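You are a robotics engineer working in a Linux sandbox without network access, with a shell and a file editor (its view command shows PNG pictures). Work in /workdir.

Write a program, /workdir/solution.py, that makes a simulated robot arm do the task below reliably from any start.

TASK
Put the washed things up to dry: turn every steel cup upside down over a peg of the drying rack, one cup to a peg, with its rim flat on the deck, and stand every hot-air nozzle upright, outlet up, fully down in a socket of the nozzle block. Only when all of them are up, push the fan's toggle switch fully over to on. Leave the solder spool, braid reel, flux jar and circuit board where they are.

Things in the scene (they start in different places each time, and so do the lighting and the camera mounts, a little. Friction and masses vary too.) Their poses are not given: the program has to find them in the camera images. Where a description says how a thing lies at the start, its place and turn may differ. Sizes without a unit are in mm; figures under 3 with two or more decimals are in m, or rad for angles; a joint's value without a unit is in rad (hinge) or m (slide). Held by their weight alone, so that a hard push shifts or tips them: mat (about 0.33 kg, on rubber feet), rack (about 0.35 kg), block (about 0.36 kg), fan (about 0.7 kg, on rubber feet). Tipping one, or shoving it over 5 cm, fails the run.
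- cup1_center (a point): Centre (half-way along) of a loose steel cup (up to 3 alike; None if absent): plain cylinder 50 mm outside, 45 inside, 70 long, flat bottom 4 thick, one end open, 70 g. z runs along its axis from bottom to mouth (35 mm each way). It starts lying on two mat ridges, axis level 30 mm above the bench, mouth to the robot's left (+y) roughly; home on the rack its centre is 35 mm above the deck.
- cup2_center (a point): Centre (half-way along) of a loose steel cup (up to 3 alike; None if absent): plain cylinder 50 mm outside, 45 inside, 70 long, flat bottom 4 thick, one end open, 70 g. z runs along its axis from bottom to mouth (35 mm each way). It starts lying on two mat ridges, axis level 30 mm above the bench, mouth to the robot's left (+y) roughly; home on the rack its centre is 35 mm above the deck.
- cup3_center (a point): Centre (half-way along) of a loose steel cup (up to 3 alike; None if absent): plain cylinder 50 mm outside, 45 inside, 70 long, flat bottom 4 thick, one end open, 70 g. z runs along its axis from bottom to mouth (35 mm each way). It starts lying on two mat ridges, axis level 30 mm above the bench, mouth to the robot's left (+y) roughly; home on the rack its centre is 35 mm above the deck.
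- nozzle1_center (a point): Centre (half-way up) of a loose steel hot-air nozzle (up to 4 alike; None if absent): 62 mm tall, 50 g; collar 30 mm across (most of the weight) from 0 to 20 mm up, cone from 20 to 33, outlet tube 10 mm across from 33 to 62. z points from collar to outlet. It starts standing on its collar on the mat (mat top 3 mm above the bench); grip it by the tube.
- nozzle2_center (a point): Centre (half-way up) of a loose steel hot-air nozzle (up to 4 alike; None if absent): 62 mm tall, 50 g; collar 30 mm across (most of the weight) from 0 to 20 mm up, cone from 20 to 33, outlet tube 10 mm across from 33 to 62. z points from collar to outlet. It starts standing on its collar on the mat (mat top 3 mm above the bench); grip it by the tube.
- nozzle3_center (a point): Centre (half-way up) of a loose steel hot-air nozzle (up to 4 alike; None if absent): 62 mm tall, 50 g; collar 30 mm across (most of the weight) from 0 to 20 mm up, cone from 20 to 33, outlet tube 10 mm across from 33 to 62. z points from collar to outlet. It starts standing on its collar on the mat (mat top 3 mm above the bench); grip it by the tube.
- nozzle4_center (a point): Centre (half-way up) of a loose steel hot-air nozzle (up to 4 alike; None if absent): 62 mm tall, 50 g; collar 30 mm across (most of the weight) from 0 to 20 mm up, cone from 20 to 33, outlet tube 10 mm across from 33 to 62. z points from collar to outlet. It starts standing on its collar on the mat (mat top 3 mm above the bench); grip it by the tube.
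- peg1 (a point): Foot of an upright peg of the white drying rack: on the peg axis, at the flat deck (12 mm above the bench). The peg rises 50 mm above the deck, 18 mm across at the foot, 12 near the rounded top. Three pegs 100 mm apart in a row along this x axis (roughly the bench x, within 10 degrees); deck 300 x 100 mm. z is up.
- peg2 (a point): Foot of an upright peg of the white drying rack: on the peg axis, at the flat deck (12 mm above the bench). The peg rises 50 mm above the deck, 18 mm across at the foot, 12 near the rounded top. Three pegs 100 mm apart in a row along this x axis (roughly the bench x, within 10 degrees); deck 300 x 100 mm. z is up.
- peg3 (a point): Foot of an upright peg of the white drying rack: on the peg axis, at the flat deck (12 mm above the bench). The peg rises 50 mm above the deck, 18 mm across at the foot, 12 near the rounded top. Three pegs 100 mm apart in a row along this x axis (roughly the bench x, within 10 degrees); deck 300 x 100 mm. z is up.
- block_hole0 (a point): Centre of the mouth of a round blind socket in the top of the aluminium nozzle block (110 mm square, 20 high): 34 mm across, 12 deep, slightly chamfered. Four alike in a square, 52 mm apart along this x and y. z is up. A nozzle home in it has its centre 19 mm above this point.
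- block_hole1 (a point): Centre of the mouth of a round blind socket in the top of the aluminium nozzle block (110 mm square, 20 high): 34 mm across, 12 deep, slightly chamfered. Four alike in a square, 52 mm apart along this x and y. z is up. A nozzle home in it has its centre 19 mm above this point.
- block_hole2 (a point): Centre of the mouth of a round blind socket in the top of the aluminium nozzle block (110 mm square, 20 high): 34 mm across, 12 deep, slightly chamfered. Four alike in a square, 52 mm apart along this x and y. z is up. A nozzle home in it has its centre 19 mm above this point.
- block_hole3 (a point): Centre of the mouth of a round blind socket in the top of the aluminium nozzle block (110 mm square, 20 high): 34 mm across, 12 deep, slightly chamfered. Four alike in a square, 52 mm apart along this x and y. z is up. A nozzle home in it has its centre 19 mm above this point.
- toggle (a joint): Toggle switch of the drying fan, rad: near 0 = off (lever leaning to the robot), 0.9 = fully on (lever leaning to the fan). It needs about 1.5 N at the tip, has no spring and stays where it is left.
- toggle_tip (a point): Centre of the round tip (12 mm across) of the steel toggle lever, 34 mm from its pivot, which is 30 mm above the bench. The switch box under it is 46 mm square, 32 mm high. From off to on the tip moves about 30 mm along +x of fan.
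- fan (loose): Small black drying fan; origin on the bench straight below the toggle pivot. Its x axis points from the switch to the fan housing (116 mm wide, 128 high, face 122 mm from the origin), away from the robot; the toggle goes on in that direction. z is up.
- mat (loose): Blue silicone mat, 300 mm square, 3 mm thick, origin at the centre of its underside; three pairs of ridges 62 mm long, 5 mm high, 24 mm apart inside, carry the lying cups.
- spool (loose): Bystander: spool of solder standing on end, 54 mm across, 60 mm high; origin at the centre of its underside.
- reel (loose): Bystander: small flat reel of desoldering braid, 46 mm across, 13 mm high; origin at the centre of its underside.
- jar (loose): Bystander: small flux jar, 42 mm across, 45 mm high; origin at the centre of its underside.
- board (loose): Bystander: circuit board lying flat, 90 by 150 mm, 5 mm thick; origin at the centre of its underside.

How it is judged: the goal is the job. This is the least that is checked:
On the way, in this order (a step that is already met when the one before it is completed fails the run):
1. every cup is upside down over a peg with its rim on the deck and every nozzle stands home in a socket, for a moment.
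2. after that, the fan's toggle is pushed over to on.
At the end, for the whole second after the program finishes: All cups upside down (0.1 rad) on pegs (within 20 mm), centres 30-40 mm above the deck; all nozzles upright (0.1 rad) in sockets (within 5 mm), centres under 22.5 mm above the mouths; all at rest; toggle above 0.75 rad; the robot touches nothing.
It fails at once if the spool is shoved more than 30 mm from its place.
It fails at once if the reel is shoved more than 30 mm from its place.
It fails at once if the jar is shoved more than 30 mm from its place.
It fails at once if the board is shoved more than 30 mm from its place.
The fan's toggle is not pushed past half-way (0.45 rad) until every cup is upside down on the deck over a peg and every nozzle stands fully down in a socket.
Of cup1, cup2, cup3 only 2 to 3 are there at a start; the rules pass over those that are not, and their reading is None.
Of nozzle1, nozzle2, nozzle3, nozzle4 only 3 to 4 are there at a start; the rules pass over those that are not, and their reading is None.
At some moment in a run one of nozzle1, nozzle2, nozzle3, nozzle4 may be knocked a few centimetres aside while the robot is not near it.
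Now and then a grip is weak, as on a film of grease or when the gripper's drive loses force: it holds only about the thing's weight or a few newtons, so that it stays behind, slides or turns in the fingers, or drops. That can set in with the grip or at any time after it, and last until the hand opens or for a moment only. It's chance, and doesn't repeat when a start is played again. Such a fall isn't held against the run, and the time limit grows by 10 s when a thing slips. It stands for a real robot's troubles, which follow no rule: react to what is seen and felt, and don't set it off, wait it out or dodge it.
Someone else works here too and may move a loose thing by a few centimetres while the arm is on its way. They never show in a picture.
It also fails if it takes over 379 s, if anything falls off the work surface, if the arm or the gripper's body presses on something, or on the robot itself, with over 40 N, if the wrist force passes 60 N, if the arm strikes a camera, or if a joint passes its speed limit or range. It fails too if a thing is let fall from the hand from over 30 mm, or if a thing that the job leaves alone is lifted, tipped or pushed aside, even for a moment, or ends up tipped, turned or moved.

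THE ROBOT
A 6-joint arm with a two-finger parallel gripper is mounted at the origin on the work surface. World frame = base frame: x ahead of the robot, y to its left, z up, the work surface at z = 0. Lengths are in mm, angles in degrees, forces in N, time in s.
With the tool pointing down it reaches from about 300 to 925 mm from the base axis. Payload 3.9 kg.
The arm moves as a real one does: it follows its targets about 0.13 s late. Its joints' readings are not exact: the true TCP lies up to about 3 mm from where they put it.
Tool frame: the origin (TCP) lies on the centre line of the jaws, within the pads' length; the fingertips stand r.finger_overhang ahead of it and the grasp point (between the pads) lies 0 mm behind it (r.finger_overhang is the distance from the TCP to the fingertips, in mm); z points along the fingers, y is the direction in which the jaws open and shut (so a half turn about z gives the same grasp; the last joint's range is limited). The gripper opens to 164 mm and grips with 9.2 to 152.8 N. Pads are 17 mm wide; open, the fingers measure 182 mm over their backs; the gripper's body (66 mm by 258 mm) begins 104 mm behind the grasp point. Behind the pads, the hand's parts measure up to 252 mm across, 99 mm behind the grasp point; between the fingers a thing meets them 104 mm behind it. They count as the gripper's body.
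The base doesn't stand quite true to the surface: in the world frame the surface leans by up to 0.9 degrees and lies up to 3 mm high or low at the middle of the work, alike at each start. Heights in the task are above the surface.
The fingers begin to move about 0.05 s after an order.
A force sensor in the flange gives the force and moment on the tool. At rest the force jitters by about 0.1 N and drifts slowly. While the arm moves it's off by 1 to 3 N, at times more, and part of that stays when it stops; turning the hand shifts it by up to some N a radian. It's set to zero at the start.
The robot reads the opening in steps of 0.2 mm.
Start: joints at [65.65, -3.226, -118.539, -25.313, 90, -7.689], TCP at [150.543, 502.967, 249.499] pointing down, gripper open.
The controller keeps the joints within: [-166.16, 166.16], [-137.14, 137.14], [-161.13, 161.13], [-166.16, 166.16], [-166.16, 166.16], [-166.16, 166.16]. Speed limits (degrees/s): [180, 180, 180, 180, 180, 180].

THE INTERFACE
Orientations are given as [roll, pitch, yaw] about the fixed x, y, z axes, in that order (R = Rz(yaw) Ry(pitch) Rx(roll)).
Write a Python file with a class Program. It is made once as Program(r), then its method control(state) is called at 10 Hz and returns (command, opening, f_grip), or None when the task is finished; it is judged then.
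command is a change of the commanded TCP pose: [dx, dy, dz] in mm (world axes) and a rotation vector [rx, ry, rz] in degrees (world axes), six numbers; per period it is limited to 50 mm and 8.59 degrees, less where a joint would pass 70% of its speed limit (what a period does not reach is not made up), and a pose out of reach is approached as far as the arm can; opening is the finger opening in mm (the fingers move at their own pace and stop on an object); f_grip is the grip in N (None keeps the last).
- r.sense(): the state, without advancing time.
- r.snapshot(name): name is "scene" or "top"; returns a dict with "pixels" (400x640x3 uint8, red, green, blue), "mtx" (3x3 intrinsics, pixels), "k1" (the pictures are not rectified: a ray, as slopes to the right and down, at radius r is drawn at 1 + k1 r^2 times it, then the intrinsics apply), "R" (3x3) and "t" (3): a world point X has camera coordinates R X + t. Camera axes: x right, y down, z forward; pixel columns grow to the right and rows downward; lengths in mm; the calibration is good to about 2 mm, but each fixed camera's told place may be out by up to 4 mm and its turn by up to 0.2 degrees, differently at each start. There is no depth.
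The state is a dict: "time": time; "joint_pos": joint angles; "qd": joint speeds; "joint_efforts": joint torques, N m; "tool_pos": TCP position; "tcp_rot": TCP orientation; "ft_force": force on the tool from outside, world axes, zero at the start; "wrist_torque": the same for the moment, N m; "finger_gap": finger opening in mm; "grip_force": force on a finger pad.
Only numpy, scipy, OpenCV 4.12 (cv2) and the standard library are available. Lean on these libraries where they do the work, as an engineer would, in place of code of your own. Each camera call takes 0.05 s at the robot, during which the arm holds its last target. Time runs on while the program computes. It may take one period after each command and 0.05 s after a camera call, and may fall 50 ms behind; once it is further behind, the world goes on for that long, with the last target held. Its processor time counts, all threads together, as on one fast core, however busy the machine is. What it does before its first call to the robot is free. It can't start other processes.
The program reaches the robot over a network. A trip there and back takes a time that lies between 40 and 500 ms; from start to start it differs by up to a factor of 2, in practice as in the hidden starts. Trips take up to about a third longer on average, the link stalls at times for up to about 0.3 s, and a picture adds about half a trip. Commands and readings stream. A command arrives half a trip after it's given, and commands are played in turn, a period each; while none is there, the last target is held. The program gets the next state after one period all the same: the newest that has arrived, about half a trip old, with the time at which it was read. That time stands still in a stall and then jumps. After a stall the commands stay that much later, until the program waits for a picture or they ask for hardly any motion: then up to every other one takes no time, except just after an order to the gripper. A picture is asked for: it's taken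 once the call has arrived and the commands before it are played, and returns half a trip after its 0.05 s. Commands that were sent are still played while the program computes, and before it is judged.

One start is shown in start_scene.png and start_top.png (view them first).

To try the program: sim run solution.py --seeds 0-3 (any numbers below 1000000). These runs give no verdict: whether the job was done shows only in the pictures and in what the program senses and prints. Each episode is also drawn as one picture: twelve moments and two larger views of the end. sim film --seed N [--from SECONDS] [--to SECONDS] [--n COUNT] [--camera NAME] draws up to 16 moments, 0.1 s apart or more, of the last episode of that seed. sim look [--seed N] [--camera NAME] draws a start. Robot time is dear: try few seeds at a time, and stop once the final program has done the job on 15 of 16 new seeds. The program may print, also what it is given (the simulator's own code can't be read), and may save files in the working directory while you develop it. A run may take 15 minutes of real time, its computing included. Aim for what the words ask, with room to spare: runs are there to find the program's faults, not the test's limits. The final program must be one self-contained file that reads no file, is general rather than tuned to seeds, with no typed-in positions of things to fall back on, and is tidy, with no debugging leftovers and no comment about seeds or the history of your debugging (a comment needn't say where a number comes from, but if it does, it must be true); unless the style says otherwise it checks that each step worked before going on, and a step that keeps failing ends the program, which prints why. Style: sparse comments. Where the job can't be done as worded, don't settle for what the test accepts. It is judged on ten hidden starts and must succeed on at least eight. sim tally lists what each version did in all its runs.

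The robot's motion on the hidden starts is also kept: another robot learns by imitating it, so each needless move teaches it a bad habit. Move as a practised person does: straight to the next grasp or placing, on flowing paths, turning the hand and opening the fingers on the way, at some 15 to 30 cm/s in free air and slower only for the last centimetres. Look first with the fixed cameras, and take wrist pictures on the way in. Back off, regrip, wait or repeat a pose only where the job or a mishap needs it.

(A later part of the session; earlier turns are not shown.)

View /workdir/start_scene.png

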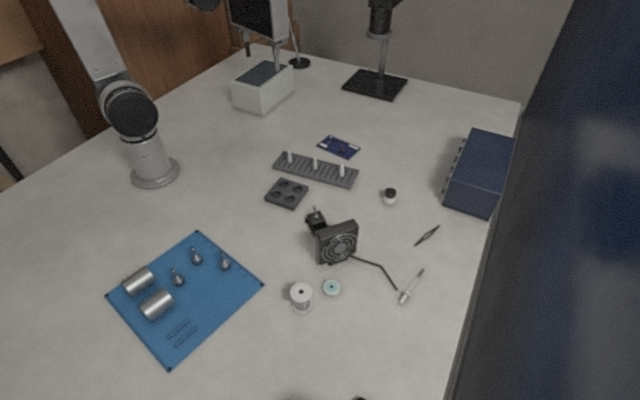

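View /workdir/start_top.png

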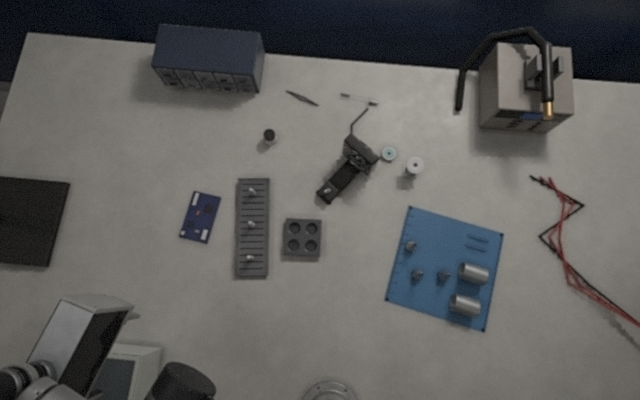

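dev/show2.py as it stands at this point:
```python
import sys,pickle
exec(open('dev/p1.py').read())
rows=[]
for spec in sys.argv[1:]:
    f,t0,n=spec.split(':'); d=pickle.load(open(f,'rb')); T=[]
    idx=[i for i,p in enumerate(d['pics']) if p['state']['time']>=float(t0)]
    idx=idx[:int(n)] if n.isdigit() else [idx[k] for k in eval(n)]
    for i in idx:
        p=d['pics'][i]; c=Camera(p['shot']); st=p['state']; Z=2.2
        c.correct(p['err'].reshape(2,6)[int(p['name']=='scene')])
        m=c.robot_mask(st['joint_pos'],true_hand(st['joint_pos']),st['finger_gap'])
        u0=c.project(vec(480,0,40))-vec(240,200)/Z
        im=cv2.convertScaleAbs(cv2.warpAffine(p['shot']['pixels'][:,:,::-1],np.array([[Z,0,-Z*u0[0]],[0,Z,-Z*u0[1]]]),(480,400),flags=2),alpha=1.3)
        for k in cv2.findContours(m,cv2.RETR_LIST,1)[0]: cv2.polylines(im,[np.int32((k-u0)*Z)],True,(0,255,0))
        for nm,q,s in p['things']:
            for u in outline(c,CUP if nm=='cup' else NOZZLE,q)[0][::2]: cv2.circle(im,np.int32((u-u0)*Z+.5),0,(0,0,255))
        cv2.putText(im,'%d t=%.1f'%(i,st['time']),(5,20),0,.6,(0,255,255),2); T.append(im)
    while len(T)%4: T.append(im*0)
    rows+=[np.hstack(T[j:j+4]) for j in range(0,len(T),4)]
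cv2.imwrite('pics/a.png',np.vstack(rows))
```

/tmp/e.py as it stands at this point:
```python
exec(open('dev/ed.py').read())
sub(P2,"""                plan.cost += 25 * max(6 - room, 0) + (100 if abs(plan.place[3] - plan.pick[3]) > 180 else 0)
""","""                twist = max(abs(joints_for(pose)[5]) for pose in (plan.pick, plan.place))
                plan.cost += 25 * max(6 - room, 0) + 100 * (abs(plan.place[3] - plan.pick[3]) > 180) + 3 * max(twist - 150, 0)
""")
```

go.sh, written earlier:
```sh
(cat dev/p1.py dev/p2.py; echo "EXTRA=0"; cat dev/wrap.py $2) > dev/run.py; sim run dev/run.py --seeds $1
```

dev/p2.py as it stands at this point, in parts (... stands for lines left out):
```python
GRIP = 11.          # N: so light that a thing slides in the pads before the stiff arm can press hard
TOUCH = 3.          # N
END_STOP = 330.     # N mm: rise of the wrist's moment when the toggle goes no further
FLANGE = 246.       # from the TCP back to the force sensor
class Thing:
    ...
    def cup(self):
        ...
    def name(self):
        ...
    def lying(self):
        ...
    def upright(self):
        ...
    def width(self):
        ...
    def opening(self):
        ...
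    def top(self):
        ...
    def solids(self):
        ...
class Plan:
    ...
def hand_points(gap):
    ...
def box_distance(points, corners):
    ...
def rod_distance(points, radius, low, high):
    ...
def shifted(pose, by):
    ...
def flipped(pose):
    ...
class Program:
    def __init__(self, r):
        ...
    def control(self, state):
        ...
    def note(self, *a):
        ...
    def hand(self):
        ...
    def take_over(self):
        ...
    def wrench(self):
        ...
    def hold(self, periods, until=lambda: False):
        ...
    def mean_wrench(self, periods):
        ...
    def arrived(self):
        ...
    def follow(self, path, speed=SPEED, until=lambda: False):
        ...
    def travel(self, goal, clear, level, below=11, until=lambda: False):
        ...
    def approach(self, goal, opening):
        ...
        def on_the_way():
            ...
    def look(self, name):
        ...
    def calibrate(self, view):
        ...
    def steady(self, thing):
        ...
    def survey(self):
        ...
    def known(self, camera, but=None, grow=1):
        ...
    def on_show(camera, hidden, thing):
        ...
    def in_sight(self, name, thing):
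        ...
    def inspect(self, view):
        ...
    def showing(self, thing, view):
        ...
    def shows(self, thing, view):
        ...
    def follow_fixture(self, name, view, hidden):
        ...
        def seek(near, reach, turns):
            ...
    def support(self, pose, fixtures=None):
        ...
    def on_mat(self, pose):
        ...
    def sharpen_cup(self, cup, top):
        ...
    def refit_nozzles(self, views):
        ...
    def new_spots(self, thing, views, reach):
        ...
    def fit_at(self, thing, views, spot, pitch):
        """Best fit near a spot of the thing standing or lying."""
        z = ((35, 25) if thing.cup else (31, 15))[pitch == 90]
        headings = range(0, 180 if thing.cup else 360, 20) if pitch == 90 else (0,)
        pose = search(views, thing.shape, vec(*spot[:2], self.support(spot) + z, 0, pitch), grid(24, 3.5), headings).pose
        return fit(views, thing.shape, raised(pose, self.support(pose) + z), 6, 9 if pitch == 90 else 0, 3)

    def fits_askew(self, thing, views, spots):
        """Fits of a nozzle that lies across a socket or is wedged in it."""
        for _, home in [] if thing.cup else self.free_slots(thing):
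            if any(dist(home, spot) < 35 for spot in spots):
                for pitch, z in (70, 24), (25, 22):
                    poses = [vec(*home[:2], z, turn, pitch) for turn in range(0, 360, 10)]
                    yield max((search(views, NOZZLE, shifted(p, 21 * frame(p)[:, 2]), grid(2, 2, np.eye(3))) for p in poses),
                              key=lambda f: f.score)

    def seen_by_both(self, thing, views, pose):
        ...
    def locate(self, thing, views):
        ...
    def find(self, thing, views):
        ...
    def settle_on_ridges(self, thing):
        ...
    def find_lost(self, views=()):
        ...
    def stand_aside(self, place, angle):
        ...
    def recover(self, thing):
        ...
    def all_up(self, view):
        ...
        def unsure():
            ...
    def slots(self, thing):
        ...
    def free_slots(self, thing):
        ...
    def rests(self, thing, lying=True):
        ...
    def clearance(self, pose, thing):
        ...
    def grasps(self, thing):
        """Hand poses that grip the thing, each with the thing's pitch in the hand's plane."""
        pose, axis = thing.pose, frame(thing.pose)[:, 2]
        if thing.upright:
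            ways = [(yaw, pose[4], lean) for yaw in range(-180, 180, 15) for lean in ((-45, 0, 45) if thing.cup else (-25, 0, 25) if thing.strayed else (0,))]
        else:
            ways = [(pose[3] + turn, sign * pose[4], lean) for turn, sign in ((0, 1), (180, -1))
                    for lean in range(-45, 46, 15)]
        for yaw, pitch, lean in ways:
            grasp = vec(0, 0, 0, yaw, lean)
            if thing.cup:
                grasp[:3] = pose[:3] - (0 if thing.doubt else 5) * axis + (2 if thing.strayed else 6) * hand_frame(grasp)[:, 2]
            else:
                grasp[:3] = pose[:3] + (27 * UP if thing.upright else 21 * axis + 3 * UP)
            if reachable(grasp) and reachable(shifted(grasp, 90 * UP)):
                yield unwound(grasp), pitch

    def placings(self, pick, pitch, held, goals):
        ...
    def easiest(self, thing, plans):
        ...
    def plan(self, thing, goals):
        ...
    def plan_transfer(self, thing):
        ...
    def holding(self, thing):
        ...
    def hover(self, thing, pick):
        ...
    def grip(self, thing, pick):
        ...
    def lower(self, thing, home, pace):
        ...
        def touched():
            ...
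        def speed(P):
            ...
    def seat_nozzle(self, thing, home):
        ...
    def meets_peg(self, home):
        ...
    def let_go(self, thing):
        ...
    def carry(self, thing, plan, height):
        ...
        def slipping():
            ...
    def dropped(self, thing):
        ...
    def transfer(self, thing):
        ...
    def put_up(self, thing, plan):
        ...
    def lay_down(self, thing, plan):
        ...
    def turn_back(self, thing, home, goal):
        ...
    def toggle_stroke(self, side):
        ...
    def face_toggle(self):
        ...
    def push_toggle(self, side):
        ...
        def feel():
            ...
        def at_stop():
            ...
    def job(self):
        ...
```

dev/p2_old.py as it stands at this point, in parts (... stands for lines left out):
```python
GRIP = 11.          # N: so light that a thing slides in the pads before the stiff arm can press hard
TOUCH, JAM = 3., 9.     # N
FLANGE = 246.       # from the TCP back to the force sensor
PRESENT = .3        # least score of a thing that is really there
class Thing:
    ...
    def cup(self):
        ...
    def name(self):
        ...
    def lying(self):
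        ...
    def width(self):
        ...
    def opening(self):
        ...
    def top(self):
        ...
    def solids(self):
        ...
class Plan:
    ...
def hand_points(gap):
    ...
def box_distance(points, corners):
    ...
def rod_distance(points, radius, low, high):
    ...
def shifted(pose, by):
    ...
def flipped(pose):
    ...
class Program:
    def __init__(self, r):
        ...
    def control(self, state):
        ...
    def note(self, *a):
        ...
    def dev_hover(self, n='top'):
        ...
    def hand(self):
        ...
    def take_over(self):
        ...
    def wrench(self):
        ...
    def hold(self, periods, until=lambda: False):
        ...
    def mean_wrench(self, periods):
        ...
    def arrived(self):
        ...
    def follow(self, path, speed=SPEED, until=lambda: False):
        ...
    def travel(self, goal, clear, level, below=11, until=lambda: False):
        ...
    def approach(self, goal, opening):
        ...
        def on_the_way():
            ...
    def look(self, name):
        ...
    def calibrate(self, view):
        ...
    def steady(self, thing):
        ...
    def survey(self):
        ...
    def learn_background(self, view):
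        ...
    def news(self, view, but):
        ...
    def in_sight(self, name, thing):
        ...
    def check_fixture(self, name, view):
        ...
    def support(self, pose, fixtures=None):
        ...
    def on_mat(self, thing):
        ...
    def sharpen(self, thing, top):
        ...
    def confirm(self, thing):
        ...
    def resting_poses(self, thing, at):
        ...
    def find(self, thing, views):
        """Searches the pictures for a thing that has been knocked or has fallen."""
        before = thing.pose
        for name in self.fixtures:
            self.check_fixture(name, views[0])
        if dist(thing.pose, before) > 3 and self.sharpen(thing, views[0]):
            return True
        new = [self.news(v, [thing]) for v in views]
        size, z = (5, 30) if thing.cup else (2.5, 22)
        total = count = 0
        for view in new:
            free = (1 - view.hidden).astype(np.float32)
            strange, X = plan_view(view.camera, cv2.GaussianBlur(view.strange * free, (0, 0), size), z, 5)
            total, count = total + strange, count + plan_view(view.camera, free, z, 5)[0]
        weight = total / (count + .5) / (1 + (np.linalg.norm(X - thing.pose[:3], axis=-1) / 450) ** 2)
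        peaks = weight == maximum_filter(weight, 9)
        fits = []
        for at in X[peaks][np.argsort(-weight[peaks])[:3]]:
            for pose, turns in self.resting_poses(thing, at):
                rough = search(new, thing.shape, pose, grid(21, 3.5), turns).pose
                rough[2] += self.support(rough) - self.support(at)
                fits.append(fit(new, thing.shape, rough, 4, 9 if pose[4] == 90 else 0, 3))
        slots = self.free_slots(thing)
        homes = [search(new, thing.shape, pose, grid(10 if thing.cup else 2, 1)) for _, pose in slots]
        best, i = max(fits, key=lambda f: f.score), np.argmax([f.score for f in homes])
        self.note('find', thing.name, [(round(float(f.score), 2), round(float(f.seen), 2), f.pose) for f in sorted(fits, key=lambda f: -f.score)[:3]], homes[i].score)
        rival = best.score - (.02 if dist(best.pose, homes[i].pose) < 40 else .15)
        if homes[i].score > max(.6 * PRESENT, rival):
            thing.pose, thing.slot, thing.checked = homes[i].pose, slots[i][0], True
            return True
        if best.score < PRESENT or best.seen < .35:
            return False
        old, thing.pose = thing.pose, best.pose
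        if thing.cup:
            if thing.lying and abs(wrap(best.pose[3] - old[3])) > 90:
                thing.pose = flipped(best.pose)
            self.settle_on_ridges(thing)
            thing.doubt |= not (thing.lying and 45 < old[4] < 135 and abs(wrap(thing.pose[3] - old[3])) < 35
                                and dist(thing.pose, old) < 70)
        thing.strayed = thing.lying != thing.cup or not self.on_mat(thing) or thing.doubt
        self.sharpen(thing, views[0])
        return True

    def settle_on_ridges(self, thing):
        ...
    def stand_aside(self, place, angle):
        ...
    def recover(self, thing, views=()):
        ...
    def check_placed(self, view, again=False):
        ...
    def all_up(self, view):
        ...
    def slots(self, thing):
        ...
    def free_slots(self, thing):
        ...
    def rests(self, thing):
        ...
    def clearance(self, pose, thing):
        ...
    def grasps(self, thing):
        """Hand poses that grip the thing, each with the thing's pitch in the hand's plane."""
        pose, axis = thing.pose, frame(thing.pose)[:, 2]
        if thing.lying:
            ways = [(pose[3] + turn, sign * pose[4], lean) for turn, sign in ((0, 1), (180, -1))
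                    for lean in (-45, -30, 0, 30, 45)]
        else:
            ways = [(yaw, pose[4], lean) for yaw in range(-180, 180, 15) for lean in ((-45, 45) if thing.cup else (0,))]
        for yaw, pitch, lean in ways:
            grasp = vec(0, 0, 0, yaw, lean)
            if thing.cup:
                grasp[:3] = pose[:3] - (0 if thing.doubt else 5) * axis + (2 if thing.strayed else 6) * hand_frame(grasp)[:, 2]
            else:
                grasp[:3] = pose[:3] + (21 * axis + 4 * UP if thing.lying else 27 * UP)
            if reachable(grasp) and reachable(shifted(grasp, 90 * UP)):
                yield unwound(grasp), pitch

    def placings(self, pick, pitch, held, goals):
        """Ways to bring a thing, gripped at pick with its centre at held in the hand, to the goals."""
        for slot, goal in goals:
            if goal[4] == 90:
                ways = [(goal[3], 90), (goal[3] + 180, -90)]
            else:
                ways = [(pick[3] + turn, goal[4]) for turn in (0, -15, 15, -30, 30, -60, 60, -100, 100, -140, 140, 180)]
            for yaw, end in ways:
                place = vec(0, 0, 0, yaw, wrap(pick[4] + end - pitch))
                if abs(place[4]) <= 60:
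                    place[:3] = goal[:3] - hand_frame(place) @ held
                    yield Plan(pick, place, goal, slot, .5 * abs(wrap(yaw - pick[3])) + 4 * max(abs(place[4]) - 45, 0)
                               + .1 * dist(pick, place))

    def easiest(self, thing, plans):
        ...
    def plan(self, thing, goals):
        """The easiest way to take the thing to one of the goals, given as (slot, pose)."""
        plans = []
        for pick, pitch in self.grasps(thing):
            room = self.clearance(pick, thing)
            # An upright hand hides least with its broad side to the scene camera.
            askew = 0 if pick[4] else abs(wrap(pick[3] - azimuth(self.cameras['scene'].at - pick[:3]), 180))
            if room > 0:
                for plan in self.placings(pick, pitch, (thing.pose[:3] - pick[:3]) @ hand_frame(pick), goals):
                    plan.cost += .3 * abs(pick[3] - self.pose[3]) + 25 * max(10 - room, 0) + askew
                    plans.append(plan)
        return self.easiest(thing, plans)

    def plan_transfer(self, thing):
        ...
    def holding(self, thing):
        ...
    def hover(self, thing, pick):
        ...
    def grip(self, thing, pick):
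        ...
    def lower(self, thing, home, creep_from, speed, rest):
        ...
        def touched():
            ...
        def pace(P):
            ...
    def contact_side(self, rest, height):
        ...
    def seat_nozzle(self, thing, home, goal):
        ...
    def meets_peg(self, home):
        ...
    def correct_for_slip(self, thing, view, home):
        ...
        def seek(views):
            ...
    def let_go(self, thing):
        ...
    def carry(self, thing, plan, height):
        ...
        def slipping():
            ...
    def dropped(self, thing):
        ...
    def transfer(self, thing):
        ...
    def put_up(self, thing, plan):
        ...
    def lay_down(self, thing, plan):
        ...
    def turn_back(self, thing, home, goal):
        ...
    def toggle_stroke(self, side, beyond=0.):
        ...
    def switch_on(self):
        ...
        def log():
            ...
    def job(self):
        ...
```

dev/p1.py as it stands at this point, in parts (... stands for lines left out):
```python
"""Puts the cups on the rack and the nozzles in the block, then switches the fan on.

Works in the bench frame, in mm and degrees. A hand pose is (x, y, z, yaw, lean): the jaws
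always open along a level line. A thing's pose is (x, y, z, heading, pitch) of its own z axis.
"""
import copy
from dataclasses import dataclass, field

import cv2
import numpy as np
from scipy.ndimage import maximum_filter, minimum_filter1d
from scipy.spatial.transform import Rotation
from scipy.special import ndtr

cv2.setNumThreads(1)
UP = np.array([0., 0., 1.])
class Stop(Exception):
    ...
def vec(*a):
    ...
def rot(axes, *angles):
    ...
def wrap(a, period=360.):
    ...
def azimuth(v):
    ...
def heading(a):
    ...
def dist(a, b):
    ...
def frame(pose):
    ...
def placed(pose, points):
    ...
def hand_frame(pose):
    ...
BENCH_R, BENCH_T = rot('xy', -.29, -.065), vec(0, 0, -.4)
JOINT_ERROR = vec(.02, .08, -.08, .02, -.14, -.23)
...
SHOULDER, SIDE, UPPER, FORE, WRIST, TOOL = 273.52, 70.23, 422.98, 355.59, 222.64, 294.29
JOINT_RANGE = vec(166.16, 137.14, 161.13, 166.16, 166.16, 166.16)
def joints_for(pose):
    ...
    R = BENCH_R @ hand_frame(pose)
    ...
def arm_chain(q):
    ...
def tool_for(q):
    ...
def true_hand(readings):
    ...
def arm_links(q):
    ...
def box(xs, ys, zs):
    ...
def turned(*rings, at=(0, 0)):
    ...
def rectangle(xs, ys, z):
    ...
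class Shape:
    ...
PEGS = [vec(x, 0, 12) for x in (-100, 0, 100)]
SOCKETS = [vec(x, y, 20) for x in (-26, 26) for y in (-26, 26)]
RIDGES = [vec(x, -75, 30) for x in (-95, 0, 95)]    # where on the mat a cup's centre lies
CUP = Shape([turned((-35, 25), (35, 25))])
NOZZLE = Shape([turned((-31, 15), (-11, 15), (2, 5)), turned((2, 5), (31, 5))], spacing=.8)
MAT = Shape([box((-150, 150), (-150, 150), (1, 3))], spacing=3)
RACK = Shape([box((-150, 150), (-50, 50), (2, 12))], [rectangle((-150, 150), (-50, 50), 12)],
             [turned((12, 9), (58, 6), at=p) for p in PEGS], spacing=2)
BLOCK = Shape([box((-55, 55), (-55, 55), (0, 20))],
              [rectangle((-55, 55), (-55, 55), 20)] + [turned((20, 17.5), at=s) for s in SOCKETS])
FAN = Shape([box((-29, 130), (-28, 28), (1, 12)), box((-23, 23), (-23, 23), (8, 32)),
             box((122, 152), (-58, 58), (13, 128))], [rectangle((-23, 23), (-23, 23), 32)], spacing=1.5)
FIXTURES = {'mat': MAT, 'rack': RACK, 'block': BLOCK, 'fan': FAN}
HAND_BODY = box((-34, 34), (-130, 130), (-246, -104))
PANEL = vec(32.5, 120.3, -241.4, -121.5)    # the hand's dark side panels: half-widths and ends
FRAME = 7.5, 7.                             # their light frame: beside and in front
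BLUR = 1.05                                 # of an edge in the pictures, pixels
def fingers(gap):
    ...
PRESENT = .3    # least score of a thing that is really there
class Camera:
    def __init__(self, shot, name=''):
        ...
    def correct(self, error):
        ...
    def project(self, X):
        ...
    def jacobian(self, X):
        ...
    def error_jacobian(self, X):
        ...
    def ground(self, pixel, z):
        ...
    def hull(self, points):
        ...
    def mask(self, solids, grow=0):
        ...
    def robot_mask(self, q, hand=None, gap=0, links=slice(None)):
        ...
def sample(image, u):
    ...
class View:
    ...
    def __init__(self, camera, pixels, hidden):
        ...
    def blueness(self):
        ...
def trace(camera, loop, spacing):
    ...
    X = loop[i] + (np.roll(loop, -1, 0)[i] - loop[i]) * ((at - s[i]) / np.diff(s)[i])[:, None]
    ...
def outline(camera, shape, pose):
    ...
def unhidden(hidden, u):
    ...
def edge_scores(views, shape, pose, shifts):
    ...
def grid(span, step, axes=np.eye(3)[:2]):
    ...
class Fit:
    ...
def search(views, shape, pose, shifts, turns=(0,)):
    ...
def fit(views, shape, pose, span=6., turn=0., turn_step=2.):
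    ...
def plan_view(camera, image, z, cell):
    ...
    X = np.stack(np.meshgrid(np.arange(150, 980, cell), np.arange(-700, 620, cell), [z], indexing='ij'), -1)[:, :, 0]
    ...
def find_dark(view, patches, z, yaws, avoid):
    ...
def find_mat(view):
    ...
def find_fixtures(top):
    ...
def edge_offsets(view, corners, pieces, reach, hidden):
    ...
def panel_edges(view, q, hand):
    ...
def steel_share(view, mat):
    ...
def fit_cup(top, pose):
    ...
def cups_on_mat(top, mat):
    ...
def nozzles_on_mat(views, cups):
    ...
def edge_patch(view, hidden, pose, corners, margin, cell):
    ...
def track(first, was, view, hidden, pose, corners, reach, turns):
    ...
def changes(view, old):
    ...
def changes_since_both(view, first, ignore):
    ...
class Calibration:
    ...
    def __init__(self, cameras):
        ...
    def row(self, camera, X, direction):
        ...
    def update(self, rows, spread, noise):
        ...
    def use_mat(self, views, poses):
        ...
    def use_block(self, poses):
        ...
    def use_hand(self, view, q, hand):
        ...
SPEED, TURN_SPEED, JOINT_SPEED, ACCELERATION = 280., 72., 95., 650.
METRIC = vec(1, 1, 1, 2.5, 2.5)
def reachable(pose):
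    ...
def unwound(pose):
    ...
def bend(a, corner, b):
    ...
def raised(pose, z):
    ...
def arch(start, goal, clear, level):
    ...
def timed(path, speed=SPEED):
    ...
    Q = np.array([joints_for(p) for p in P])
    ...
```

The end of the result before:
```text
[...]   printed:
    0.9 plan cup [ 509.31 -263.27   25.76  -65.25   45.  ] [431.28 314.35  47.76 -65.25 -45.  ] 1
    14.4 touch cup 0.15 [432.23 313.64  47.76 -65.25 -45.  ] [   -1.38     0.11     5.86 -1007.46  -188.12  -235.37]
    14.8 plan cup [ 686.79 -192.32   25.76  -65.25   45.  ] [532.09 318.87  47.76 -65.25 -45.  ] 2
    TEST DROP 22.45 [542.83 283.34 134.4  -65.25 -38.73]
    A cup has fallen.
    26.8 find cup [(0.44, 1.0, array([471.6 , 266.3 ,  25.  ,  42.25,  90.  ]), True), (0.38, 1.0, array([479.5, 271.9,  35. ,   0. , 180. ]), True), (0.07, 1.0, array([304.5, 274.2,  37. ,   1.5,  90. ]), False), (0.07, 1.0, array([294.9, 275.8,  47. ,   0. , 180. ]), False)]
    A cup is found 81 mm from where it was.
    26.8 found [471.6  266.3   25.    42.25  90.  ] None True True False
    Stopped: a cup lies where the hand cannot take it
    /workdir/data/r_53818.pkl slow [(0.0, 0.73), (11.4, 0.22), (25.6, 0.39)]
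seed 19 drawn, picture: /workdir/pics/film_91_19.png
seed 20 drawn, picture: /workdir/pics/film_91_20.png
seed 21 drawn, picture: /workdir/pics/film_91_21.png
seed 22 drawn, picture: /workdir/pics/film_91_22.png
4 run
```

```bash
cd /workdir; mkdir -p data/d4; mv data/r_*.pkl data/d4/; python3 dev/show2.py data/d4/r_53818.pkl:26:3 data/d4/r_161084.pkl:25:4 data/d4/r_144477.pkl:24:4; python3 - <<'E'
import pickle,numpy as np
np.set_printoptions(precision=1,suppress=True,linewidth=200)
d=pickle.load(open('data/d4/r_80392.pkl','rb'))
for n in d['notes']:
    if n[1]=='push' and n[0]>69.3: print(n)
    if n[1] in('fixture','moved') and n[2]=='fan' and n[0]>50: print(n)
E
```

View /workdir/pics/a.png

```text
(50.2333, 'fixture', 'fan', 'scene', np.float32(0.8465197), np.float32(0.44161907), array([ 0.1, -0.2,  0. ,  0. ,  0. ]))
(54.1917, 'fixture', 'fan', 'scene', np.float32(0.94491386), np.float32(1.0), array([ 0.2, -0.2,  0. ,  0. ,  0. ]))
(59.45, 'fixture', 'fan', 'scene', np.float32(0.90471756), np.float32(0.8946177), array([ 0.1, -0. ,  0. ,  0. ,  0. ]))
(63.1667, 'fixture', 'fan', 'scene', np.float32(0.9502852), np.float32(1.0), array([ 0.2, -0.2,  0. ,  0. ,  0. ]))
(68.6, 'fixture', 'fan', 'scene', np.float32(0.9242889), np.float32(1.0), array([0.2, 0.1, 0. , 0. , 0. ]))
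(69.3167, 'push', array([-40.4,   0.1,  72.9]), np.float64(-11.476180756323446))
(69.3833, 'push', array([-40.1,   0.2,  70.6]), np.float64(-1.5169053505468737))
(69.4917, 'push', array([-39.3,   0.2,  67.6]), np.float64(-3.1721397712217745))
(69.5833, 'push', array([-39. ,   0.2,  64.8]), np.float64(-9.545970679280575))
(69.6917, 'push', array([-37.7,   0.1,  62.2]), np.float64(23.044406948464868))
(69.8083, 'push', array([-34.3,   0.1,  61.6]), np.float64(9.273891606606291))
(69.9083, 'push', array([-31.3,   0. ,  61.8]), np.float64(2.4800073774255))
(70.0, 'push', array([-29.1,   0. ,  62.2]), np.float64(1.6015022151885792))
(70.075, 'push', array([-27.4,  -0. ,  62.9]), np.float64(-36.6311009899351))
(70.2, 'push', array([-24.8,  -0.1,  64.4]), np.float64(330.6502107489841))
(70.3083, 'push', array([-22.2,  -0.1,  65.9]), np.float64(201.6545715049115))
(70.35, 'push', array([-21.2,  -0.1,  66.4]), np.float64(120.77985411115958))
(70.5083, 'push', array([-17.2,  -0.3,  68.3]), np.float64(-39.05230327481668))
(70.6167, 'push', array([-14.6,  -0.4,  69.2]), np.float64(-104.3978483633428))
(70.6833, 'push', array([-12.8,  -0.4,  69.6]), np.float64(-136.15807062150378))
(70.7917, 'push', array([-9.8, -0.4, 70.1]), np.float64(-177.5822117998562))
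(70.9, 'push', array([-6.7, -0.4, 70.3]), np.float64(-243.04326840421862))
(71.0083, 'push', array([-3.5, -0.4, 70.4]), np.float64(-298.82315671015465))
(71.1167, 'push', array([-0.5, -0.5, 70.1]), np.float64(-448.26296401775875))
(71.2167, 'push', array([ 1.7, -0.6, 69.7]), np.float64(-575.463985543204))
(71.2917, 'push', array([ 2.6, -0.7, 69.5]), np.float64(-617.1221973550907))
(71.4, 'push', array([ 2.8, -0.6, 69.4]), np.float64(-513.048807920176))
(71.5083, 'push', array([ 2.8, -0.5, 69.4]), np.float64(-629.1064824927836))
(71.6083, 'push', array([ 2.8, -0.4, 69.5]), np.float64(-663.8711870495993))
(71.6083, 'push', array([ 2.8, -0.4, 69.5]), np.float64(-663.8711870495993))
(71.6917, 'push', array([ 2.8, -0.3, 69.5]), np.float64(-684.9523758697609))
(71.6917, 'push', array([ 2.8, -0.3, 69.5]), np.float64(-684.9523758697609))
(71.6917, 'push', array([ 2.8, -0.3, 69.5]), np.float64(-684.9523758697609))
(72.0, 'push', array([ 2.8, -0.1, 69.4]), np.float64(-664.913708420417))
(72.1167, 'push', array([ 2.8, -0.1, 69.4]), np.float64(-597.3919723020985))
(72.2083, 'push', array([ 2.9, -0.1, 69.3]), np.float64(-326.5631413950446))
```

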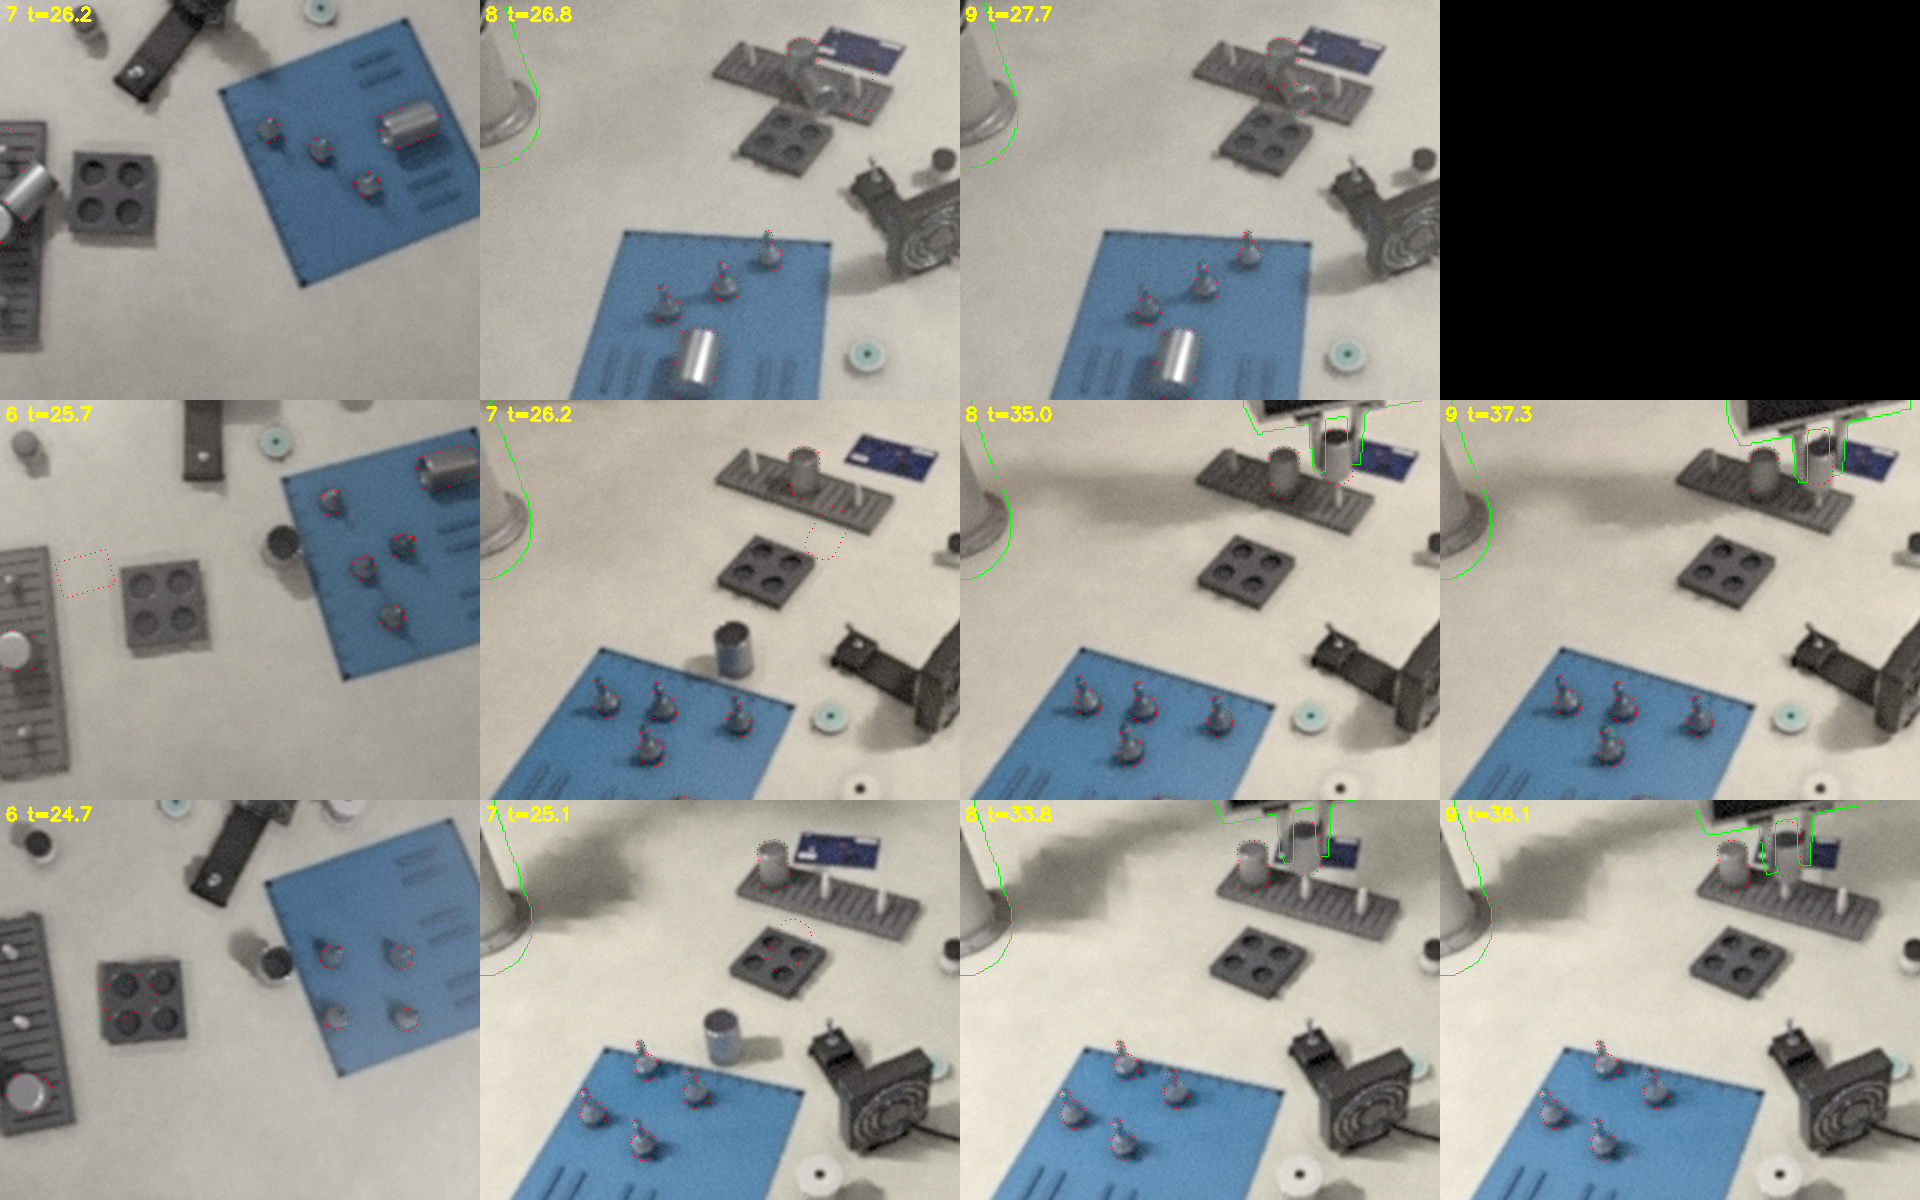

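```bash
cd /workdir; cat > /tmp/e.py <<'E'
exec(open('dev/ed.py').read())
cut(P2,"        pose = search(views, thing.shape, vec(*spot","    def fits_askew(",'''        fits = []
        for floor in {self.support(spot + shift) for shift in grid(20, 20)}:
            pose = search(views, thing.shape, vec(*spot[:2], floor + z, 0, pitch), grid(24, 3.5), headings).pose
            fits.append(fit(views, thing.shape, pose, 6, 9 if pitch == 90 else 0, 3))
            fits[-1].score -= .08 * (self.support(fits[-1].pose) != floor)
        return max(fits, key=lambda f: f.score)

''')
sub(P2,"""            self.settle_on_ridges(thing)
""","""            if thing.upright and np.median(sample(views[0].grey, views[0].camera.project(best.pose[:3] + grid(10, 5) + 35 * UP))) < .55:
                thing.pose = flipped(best.pose)     # its dark inside shows
            self.settle_on_ridges(thing)
""")
sub(P2,"for lean in ((-45, 0, 45) if thing.cup else (-25, 0, 25) if thing.strayed else (0,))]","for lean in ((-45, 45) if thing.cup else (-25, 0, 25) if thing.strayed else (0,))]")
cut(P2,"        for yaw, pitch, lean in ways:","    def placings(",'''        for (yaw, pitch, lean), along in product(ways, (0, -12, 12) if thing.cup and thing.strayed else (-5,)):
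            grasp = vec(0, 0, 0, yaw, lean)
            if thing.cup:
                grasp[:3] = pose[:3] + along * axis + (2 if thing.strayed else 6) * hand_frame(grasp)[:, 2]
            else:
                grasp[:3] = pose[:3] + (27 * UP if thing.upright else 21 * axis + 3 * UP)
            if reachable(grasp) and reachable(shifted(grasp, 90 * UP)):
                yield unwound(grasp), pitch

''')
sub(P1,"from dataclasses import dataclass, field\n","from dataclasses import dataclass, field\nfrom itertools import product\n")
sub(P2,"25 * max(10 - room, 0) + askew\n","25 * max(10 - room, 0) + askew + dist(pick, thing.pose)\n")
E
python3 /tmp/e.py
bash dev/go.sh 20-23 dev/drop.py > /tmp/o.txt; grep -v "fixture\|calib\|sharpen\|waiting\|moved .* [01]\|placed\|plan nozzle\|usual\|refit" /tmp/o.txt | cut -c1-300
```

```text
seed 20: ran (92.69 s, 1.94 s of it while the program computed)
  peaks (forces smoothed over 0.04 s; joint_speed as a share of its limit): {'wrist_N': 22.23, 'joint_speed': 0.52}; upsets: ['rack was moved 26 mm at 2.9 s']
  printed:
    0.7 plan cup [ 451.96 -336.2    25.76  100.71  -45.  ] [418.73 278.3   47.76 100.71  45.  ] 0
    The rack has been moved.
    14.6 touch cup -2.94 [397.51 293.84  47.76 100.71  45.  ] [   -3.13    -0.24    13.22 -2545.18   334.94  -534.48]
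    14.9 plan cup [ 544.82 -312.8    25.76  100.71  -45.  ] [497.37 299.07  47.76 100.71  45.  ] 1
    TEST DROP 21.5167 [526.   -64.24 140.   100.71  -8.46]
    A cup has fallen.
    25.5 find cup [(0.77, 1.0, array([518. , -54.7,  35. ,   0. , 180. ]), True), (0.62, 1.0, array([513.4, -47.8,  25. , 129.5,  90. ]), True), (0.18, 1.0, array([487.8, 258.5,  47. ,   0. , 180. ]), False), (0.18, 1.0, array([467.5, 325.1,  37. ,  14. ,  90. ]), False)]
    A cup is found 207 mm from where it was.
    25.5 found [ 518.   -54.7   35.  -180.     0. ] None True True False
    25.5 plan cup [517.63 -53.33  45.59 105.   -45.  ] [ 543.64 -303.03   28.59  100.71   45.  ] None
    36.1 touch cup 2.94 [ 543.64 -303.03   28.59  100.71   45.  ] [  -0.65    2.74    5.32 -664.67   34.32 -152.31]
    36.4 plan cup [ 545.74 -314.17   25.76  100.71  -45.  ] [497.42 299.03  47.76 100.71  45.  ] 1
    48.8 touch cup -1.97 [497.42 299.03  47.76 100.71  45.  ] [   -1.68    -0.39     6.69 -1394.79    47.34  -262.35]
    58.6 touch nozzle -0.48 [475.55 158.36  66.   120.     0.  ] [ -2.05  -0.3    8.85 -80.5  479.36   7.56]
    67.2 touch nozzle -0.44 [527.57 154.45  66.   120.     0.  ] [  -2.36    0.09    9.22 -109.37  557.16   21.9 ]
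    76.1 touch nozzle -0.74 [472.07 106.21  66.   120.     0.  ] [ -1.94  -0.34  10.67 -33.35 502.55 -12.89]
    85.2 touch nozzle -0.53 [523.94 102.58  66.   120.     0.  ] [ -1.49   0.55   9.97 -34.83 489.48  19.12]
    90.0 toggle True [  69.   40.  846.  826.  588.  230.   38.  -33. -109. -164. -266. -339. -401. -497.  212.]
    /workdir/data/r_144477.pkl slow [(0.0, 0.69), (5.6, 0.22), (11.2, 0.18), (24.5, 0.6)]
seed 21: ran (107.92 s, 1.89 s of it while the program computed)
  peaks (forces smoothed over 0.04 s; joint_speed as a share of its limit): {'wrist_N': 24.7, 'joint_speed': 0.51}; upsets: ['nozzle1 knocked at 39.4 s']
  printed:
    0.9 plan cup [ 429.34 -329.91   25.76   96.08  -45.  ] [459.65 305.08  47.76  96.08  45.  ] 1
    14.6 touch cup 0.43 [457.55 301.25  47.76  96.08  45.  ] [   -2.73     0.61     7.71 -1488.23   348.69  -448.4 ]
    14.9 plan cup [ 522.7  -327.19   25.76   96.08  -45.  ] [557.52 298.63  47.76  96.08  45.  ] 2
    TEST DROP 21.8 [538.56 -44.35 140.    96.08  -4.36]
    A cup has fallen.
    26.2 find cup [(0.81, 1.0, array([545. , -67.4,  35. ,   0. , 180. ]), True), (0.64, 1.0, array([540.2 , -60.2 ,  25.  , 125.25,  90.  ]), True), (0.13, 0.54, array([116.8, 476.5,  25. ,  -7.5,  90. ]), False), (0.09, 1.0, array([419.4, 288.8,  47. ,   0. , 180. ]), False)]
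    A cup is found 272 mm from where it was.
    26.2 found [ 545.   -67.4   35.  -180.     0. ] None True True False
    26.2 plan cup [544.63 -66.03  45.59 105.   -45.  ] [ 522.   -318.32   28.59   96.08   45.  ] None
    36.9 touch cup 0.87 [ 522.   -318.32   28.59   96.08   45.  ] [  -0.91    3.27    7.84 -803.21  213.78 -215.84]
    37.2 plan cup [ 523.2  -329.6    25.76   96.08  -45.  ] [556.08 299.7   47.76  96.08  45.  ] 2
    39.9 missing nozzle top
    A nozzle is found 57 mm from where it was.
    40.4 found [ 479.1 -224.5   34.     0.     0. ] None False False False
    49.3 touch cup -0.3 [555.81 299.82  47.76  96.08  45.  ] [  -1.59    0.36    3.6  -672.31   87.98 -187.69]
    49.6 plan cup [ 618.03 -322.87   25.76   96.08  -45.  ] [355.87 305.06  47.76  96.08  45.  ] 0
    60.9 touch cup -1.74 [355.87 305.06  47.76  96.08  45.  ] [   -2.29    -0.17    10.69 -2039.82   556.12  -524.39]
    72.2 touch nozzle [] [471.51 132.5   66.   120.     0.  ] [ -0.15  -0.07   1.06  75.57 -89.41  -2.45]
    A nozzle was not felt to reach its place.
    81.1 touch nozzle -0.43 [523.44 129.78  66.   120.     0.  ] [ -1.64  -0.24   5.58 -93.63 394.27  16.14]
    90.0 touch nozzle -0.44 [468.79  80.58  66.   120.     0.  ] [  -1.62   -0.83    3.87 -131.72  185.92  -19.26]
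    99.0 touch nozzle -0.55 [520.71  77.85  66.   120.     0.  ] [ -0.08   0.58   3.29  61.29 -63.05   2.28]
    105.1 toggle True [  49.   30.  415.  428.  250.   -2.  -63. -131. -216. -256. -315. -400. -430. -565.  618.]
    /workdir/data/r_161084.pkl slow [(0.0, 0.7), (11.5, 0.22), (25.0, 0.52), (39.3, 0.23)]
seed 22: ran (29.14 s, 1.44 s of it while the program computed)
  peaks (forces smoothed over 0.04 s; joint_speed as a share of its limit): {'wrist_N': 21.79, 'joint_speed': 0.51}
  printed:
    0.9 plan cup [ 509.31 -263.27   25.76  -65.25   45.  ] [431.28 314.35  47.76 -65.25 -45.  ] 1
    14.5 touch cup 0.13 [432.23 313.64  47.76 -65.25 -45.  ] [   -3.23    -0.43    14.51 -2659.93  -280.66  -574.1 ]
    14.8 plan cup [ 686.54 -192.32   25.76  -65.25   45.  ] [532.09 318.87  47.76 -65.25 -45.  ] 2
    TEST DROP 22.5 [542.84 283.37 134.39 -65.25 -38.73]
    A cup has fallen.
    26.8 find cup [(0.44, 1.0, array([457.5, 260.2,  25. ,  11. ,  90. ]), True), (0.38, 1.0, array([478.2, 269.9,  35. ,   0. , 180. ]), True), (0.08, 1.0, array([304.5 , 272.9 ,  37.  ,   2.25,  90.  ]), False), (0.06, 1.0, array([293.5, 277.3,  47. ,   0. , 180. ]), False)]
    A cup is found 95 mm from where it was.
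    26.8 found [457.5 260.2  25.   11.   90. ] None True True False
    Stopped: a cup lies where the hand cannot take it
    /workdir/data/r_53818.pkl slow [(0.0, 0.67), (11.4, 0.2), (25.6, 0.46)]
seed 23: ran (89.69 s, 2.58 s of it while the program computed)
  peaks (forces smoothed over 0.04 s; joint_speed as a share of its limit): {'wrist_N': 25.08, 'joint_speed': 0.45}; upsets: ['rack was moved 27 mm at 2.5 s', 'nozzle4 knocked at 31.8 s']
  printed:
    0.6 plan cup [ 588.49 -167.27   25.76   94.01  -45.  ] [563.85 369.89  47.76  94.01  45.  ] 2
    The rack has been moved.
    13.3 touch cup 0.81 [585.51 387.48  47.76  94.01  45.  ] [   -1.66     0.11     5.8  -1134.52   136.59  -291.08]
    13.6 plan cup [ 686.74 -159.03   25.76   94.01  -45.  ] [485.75 394.45  47.76  94.01  45.  ] 1
    TEST DROP 19.4833 [656.93 -79.5  138.27  94.01 -32.03]
    A cup has fallen.
    23.4 find cup [(0.46, 1.0, array([ 674.5, -142.5,   38. ,    0. ,  180. ]), True), (0.39, 1.0, array([ 675.2, -142.9,   28. ,  126. ,   90. ]), True), (0.16, 1.0, array([510.8, 378.7,  37. , 170.5,  90. ]), False), (0.13, 1.0, array([521.4, 387.7,  47. ,   0. , 180. ]), False)]
    A cup is found 283 mm from where it was.
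    23.4 found [ 674.5 -142.5   38.  -180.     0. ] None True True False
    23.4 plan cup [ 674.87 -143.87   24.59  105.     45.  ] [ 683.49 -144.34   28.59   94.01  -45.  ] None
    34.9 touch cup 2.75 [ 683.49 -144.34   28.59   94.01  -45.  ] [  -0.39    0.77    7.26 1544.53  234.45   12.6 ]
    35.2 plan cup [ 684.37 -156.96   25.76   94.01   45.  ] [485.63 403.27  47.76  94.01 -45.  ] 1
    42.7 missing nozzle scene
    43.1 find nozzle [(0.34, 1.0, array([633.2, -43.5,  34. ,   0. ,   0. ]), True), (0.24, 1.0, array([636.5 , -39.6 ,  18.  , 300.75,  90.  ]), False), (0.19, 0.79, array([435.  , 127.2 ,  15.  , 282.25,  90.  ]), False), (0.15, 1.0, array([437. , 113.5,  31. ,   0. ,   0. ]), False)]
    46.4 touch cup 7.04 [485.39 403.6   47.76  94.01 -45.  ] [  -1.9    -3.74   14.6  2150.39  742.57  366.6 ]
    50.2 find nozzle [(0.45, 0.41, array([469. , 177.2,  51. ,   0. ,   0. ]), False), (0.4, 0.6, array([633.9, -44. ,  34. ,   0. ,   0. ]), False), (0.37, 0.63, array([505.4, 112.2,  51. ,   0. ,   0. ]), False)]
    A nozzle is found 78 mm from where it was.
    54.4 found [633.5 -43.7  34.    0.    0. ] None False False False
    56.9 touch nozzle -0.41 [476.06 174.28  66.   120.     0.  ] [  -2.58   -0.39    8.45 -102.97  511.14  -10.73]
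    65.1 touch nozzle -0.66 [528.05 173.37  66.   105.     0.  ] [-0.59  0.04  5.97 -5.59 80.99  2.99]
    73.3 touch nozzle -0.72 [475.15 122.29  66.   120.     0.  ] [ -2.05   1.86  10.46 409.93 681.67 -25.96]
    81.4 touch nozzle -0.32 [527.14 121.38  66.   120.     0.  ] [ -1.02   1.66   4.63 304.2  223.31 -10.62]
    87.0 toggle True [  -2.  -19.  129.  284.   53.   -5.  -62. -152. -202. -232. -279. -348. -504. -611.  313.]
    /workdir/data/r_87668.pkl slow [(0.0, 0.68), (5.1, 0.2), (10.4, 0.22), (22.6, 0.54), (42.1, 0.43), (49.4, 0.27), (53.5, 0.24)]
seed 20 drawn, picture: /workdir/pics/film_95_20.png
seed 21 drawn, picture: /workdir/pics/film_95_21.png
seed 22 drawn, picture: /workdir/pics/film_95_22.png
seed 23 drawn, picture: /workdir/pics/film_95_23.png
4 run
```

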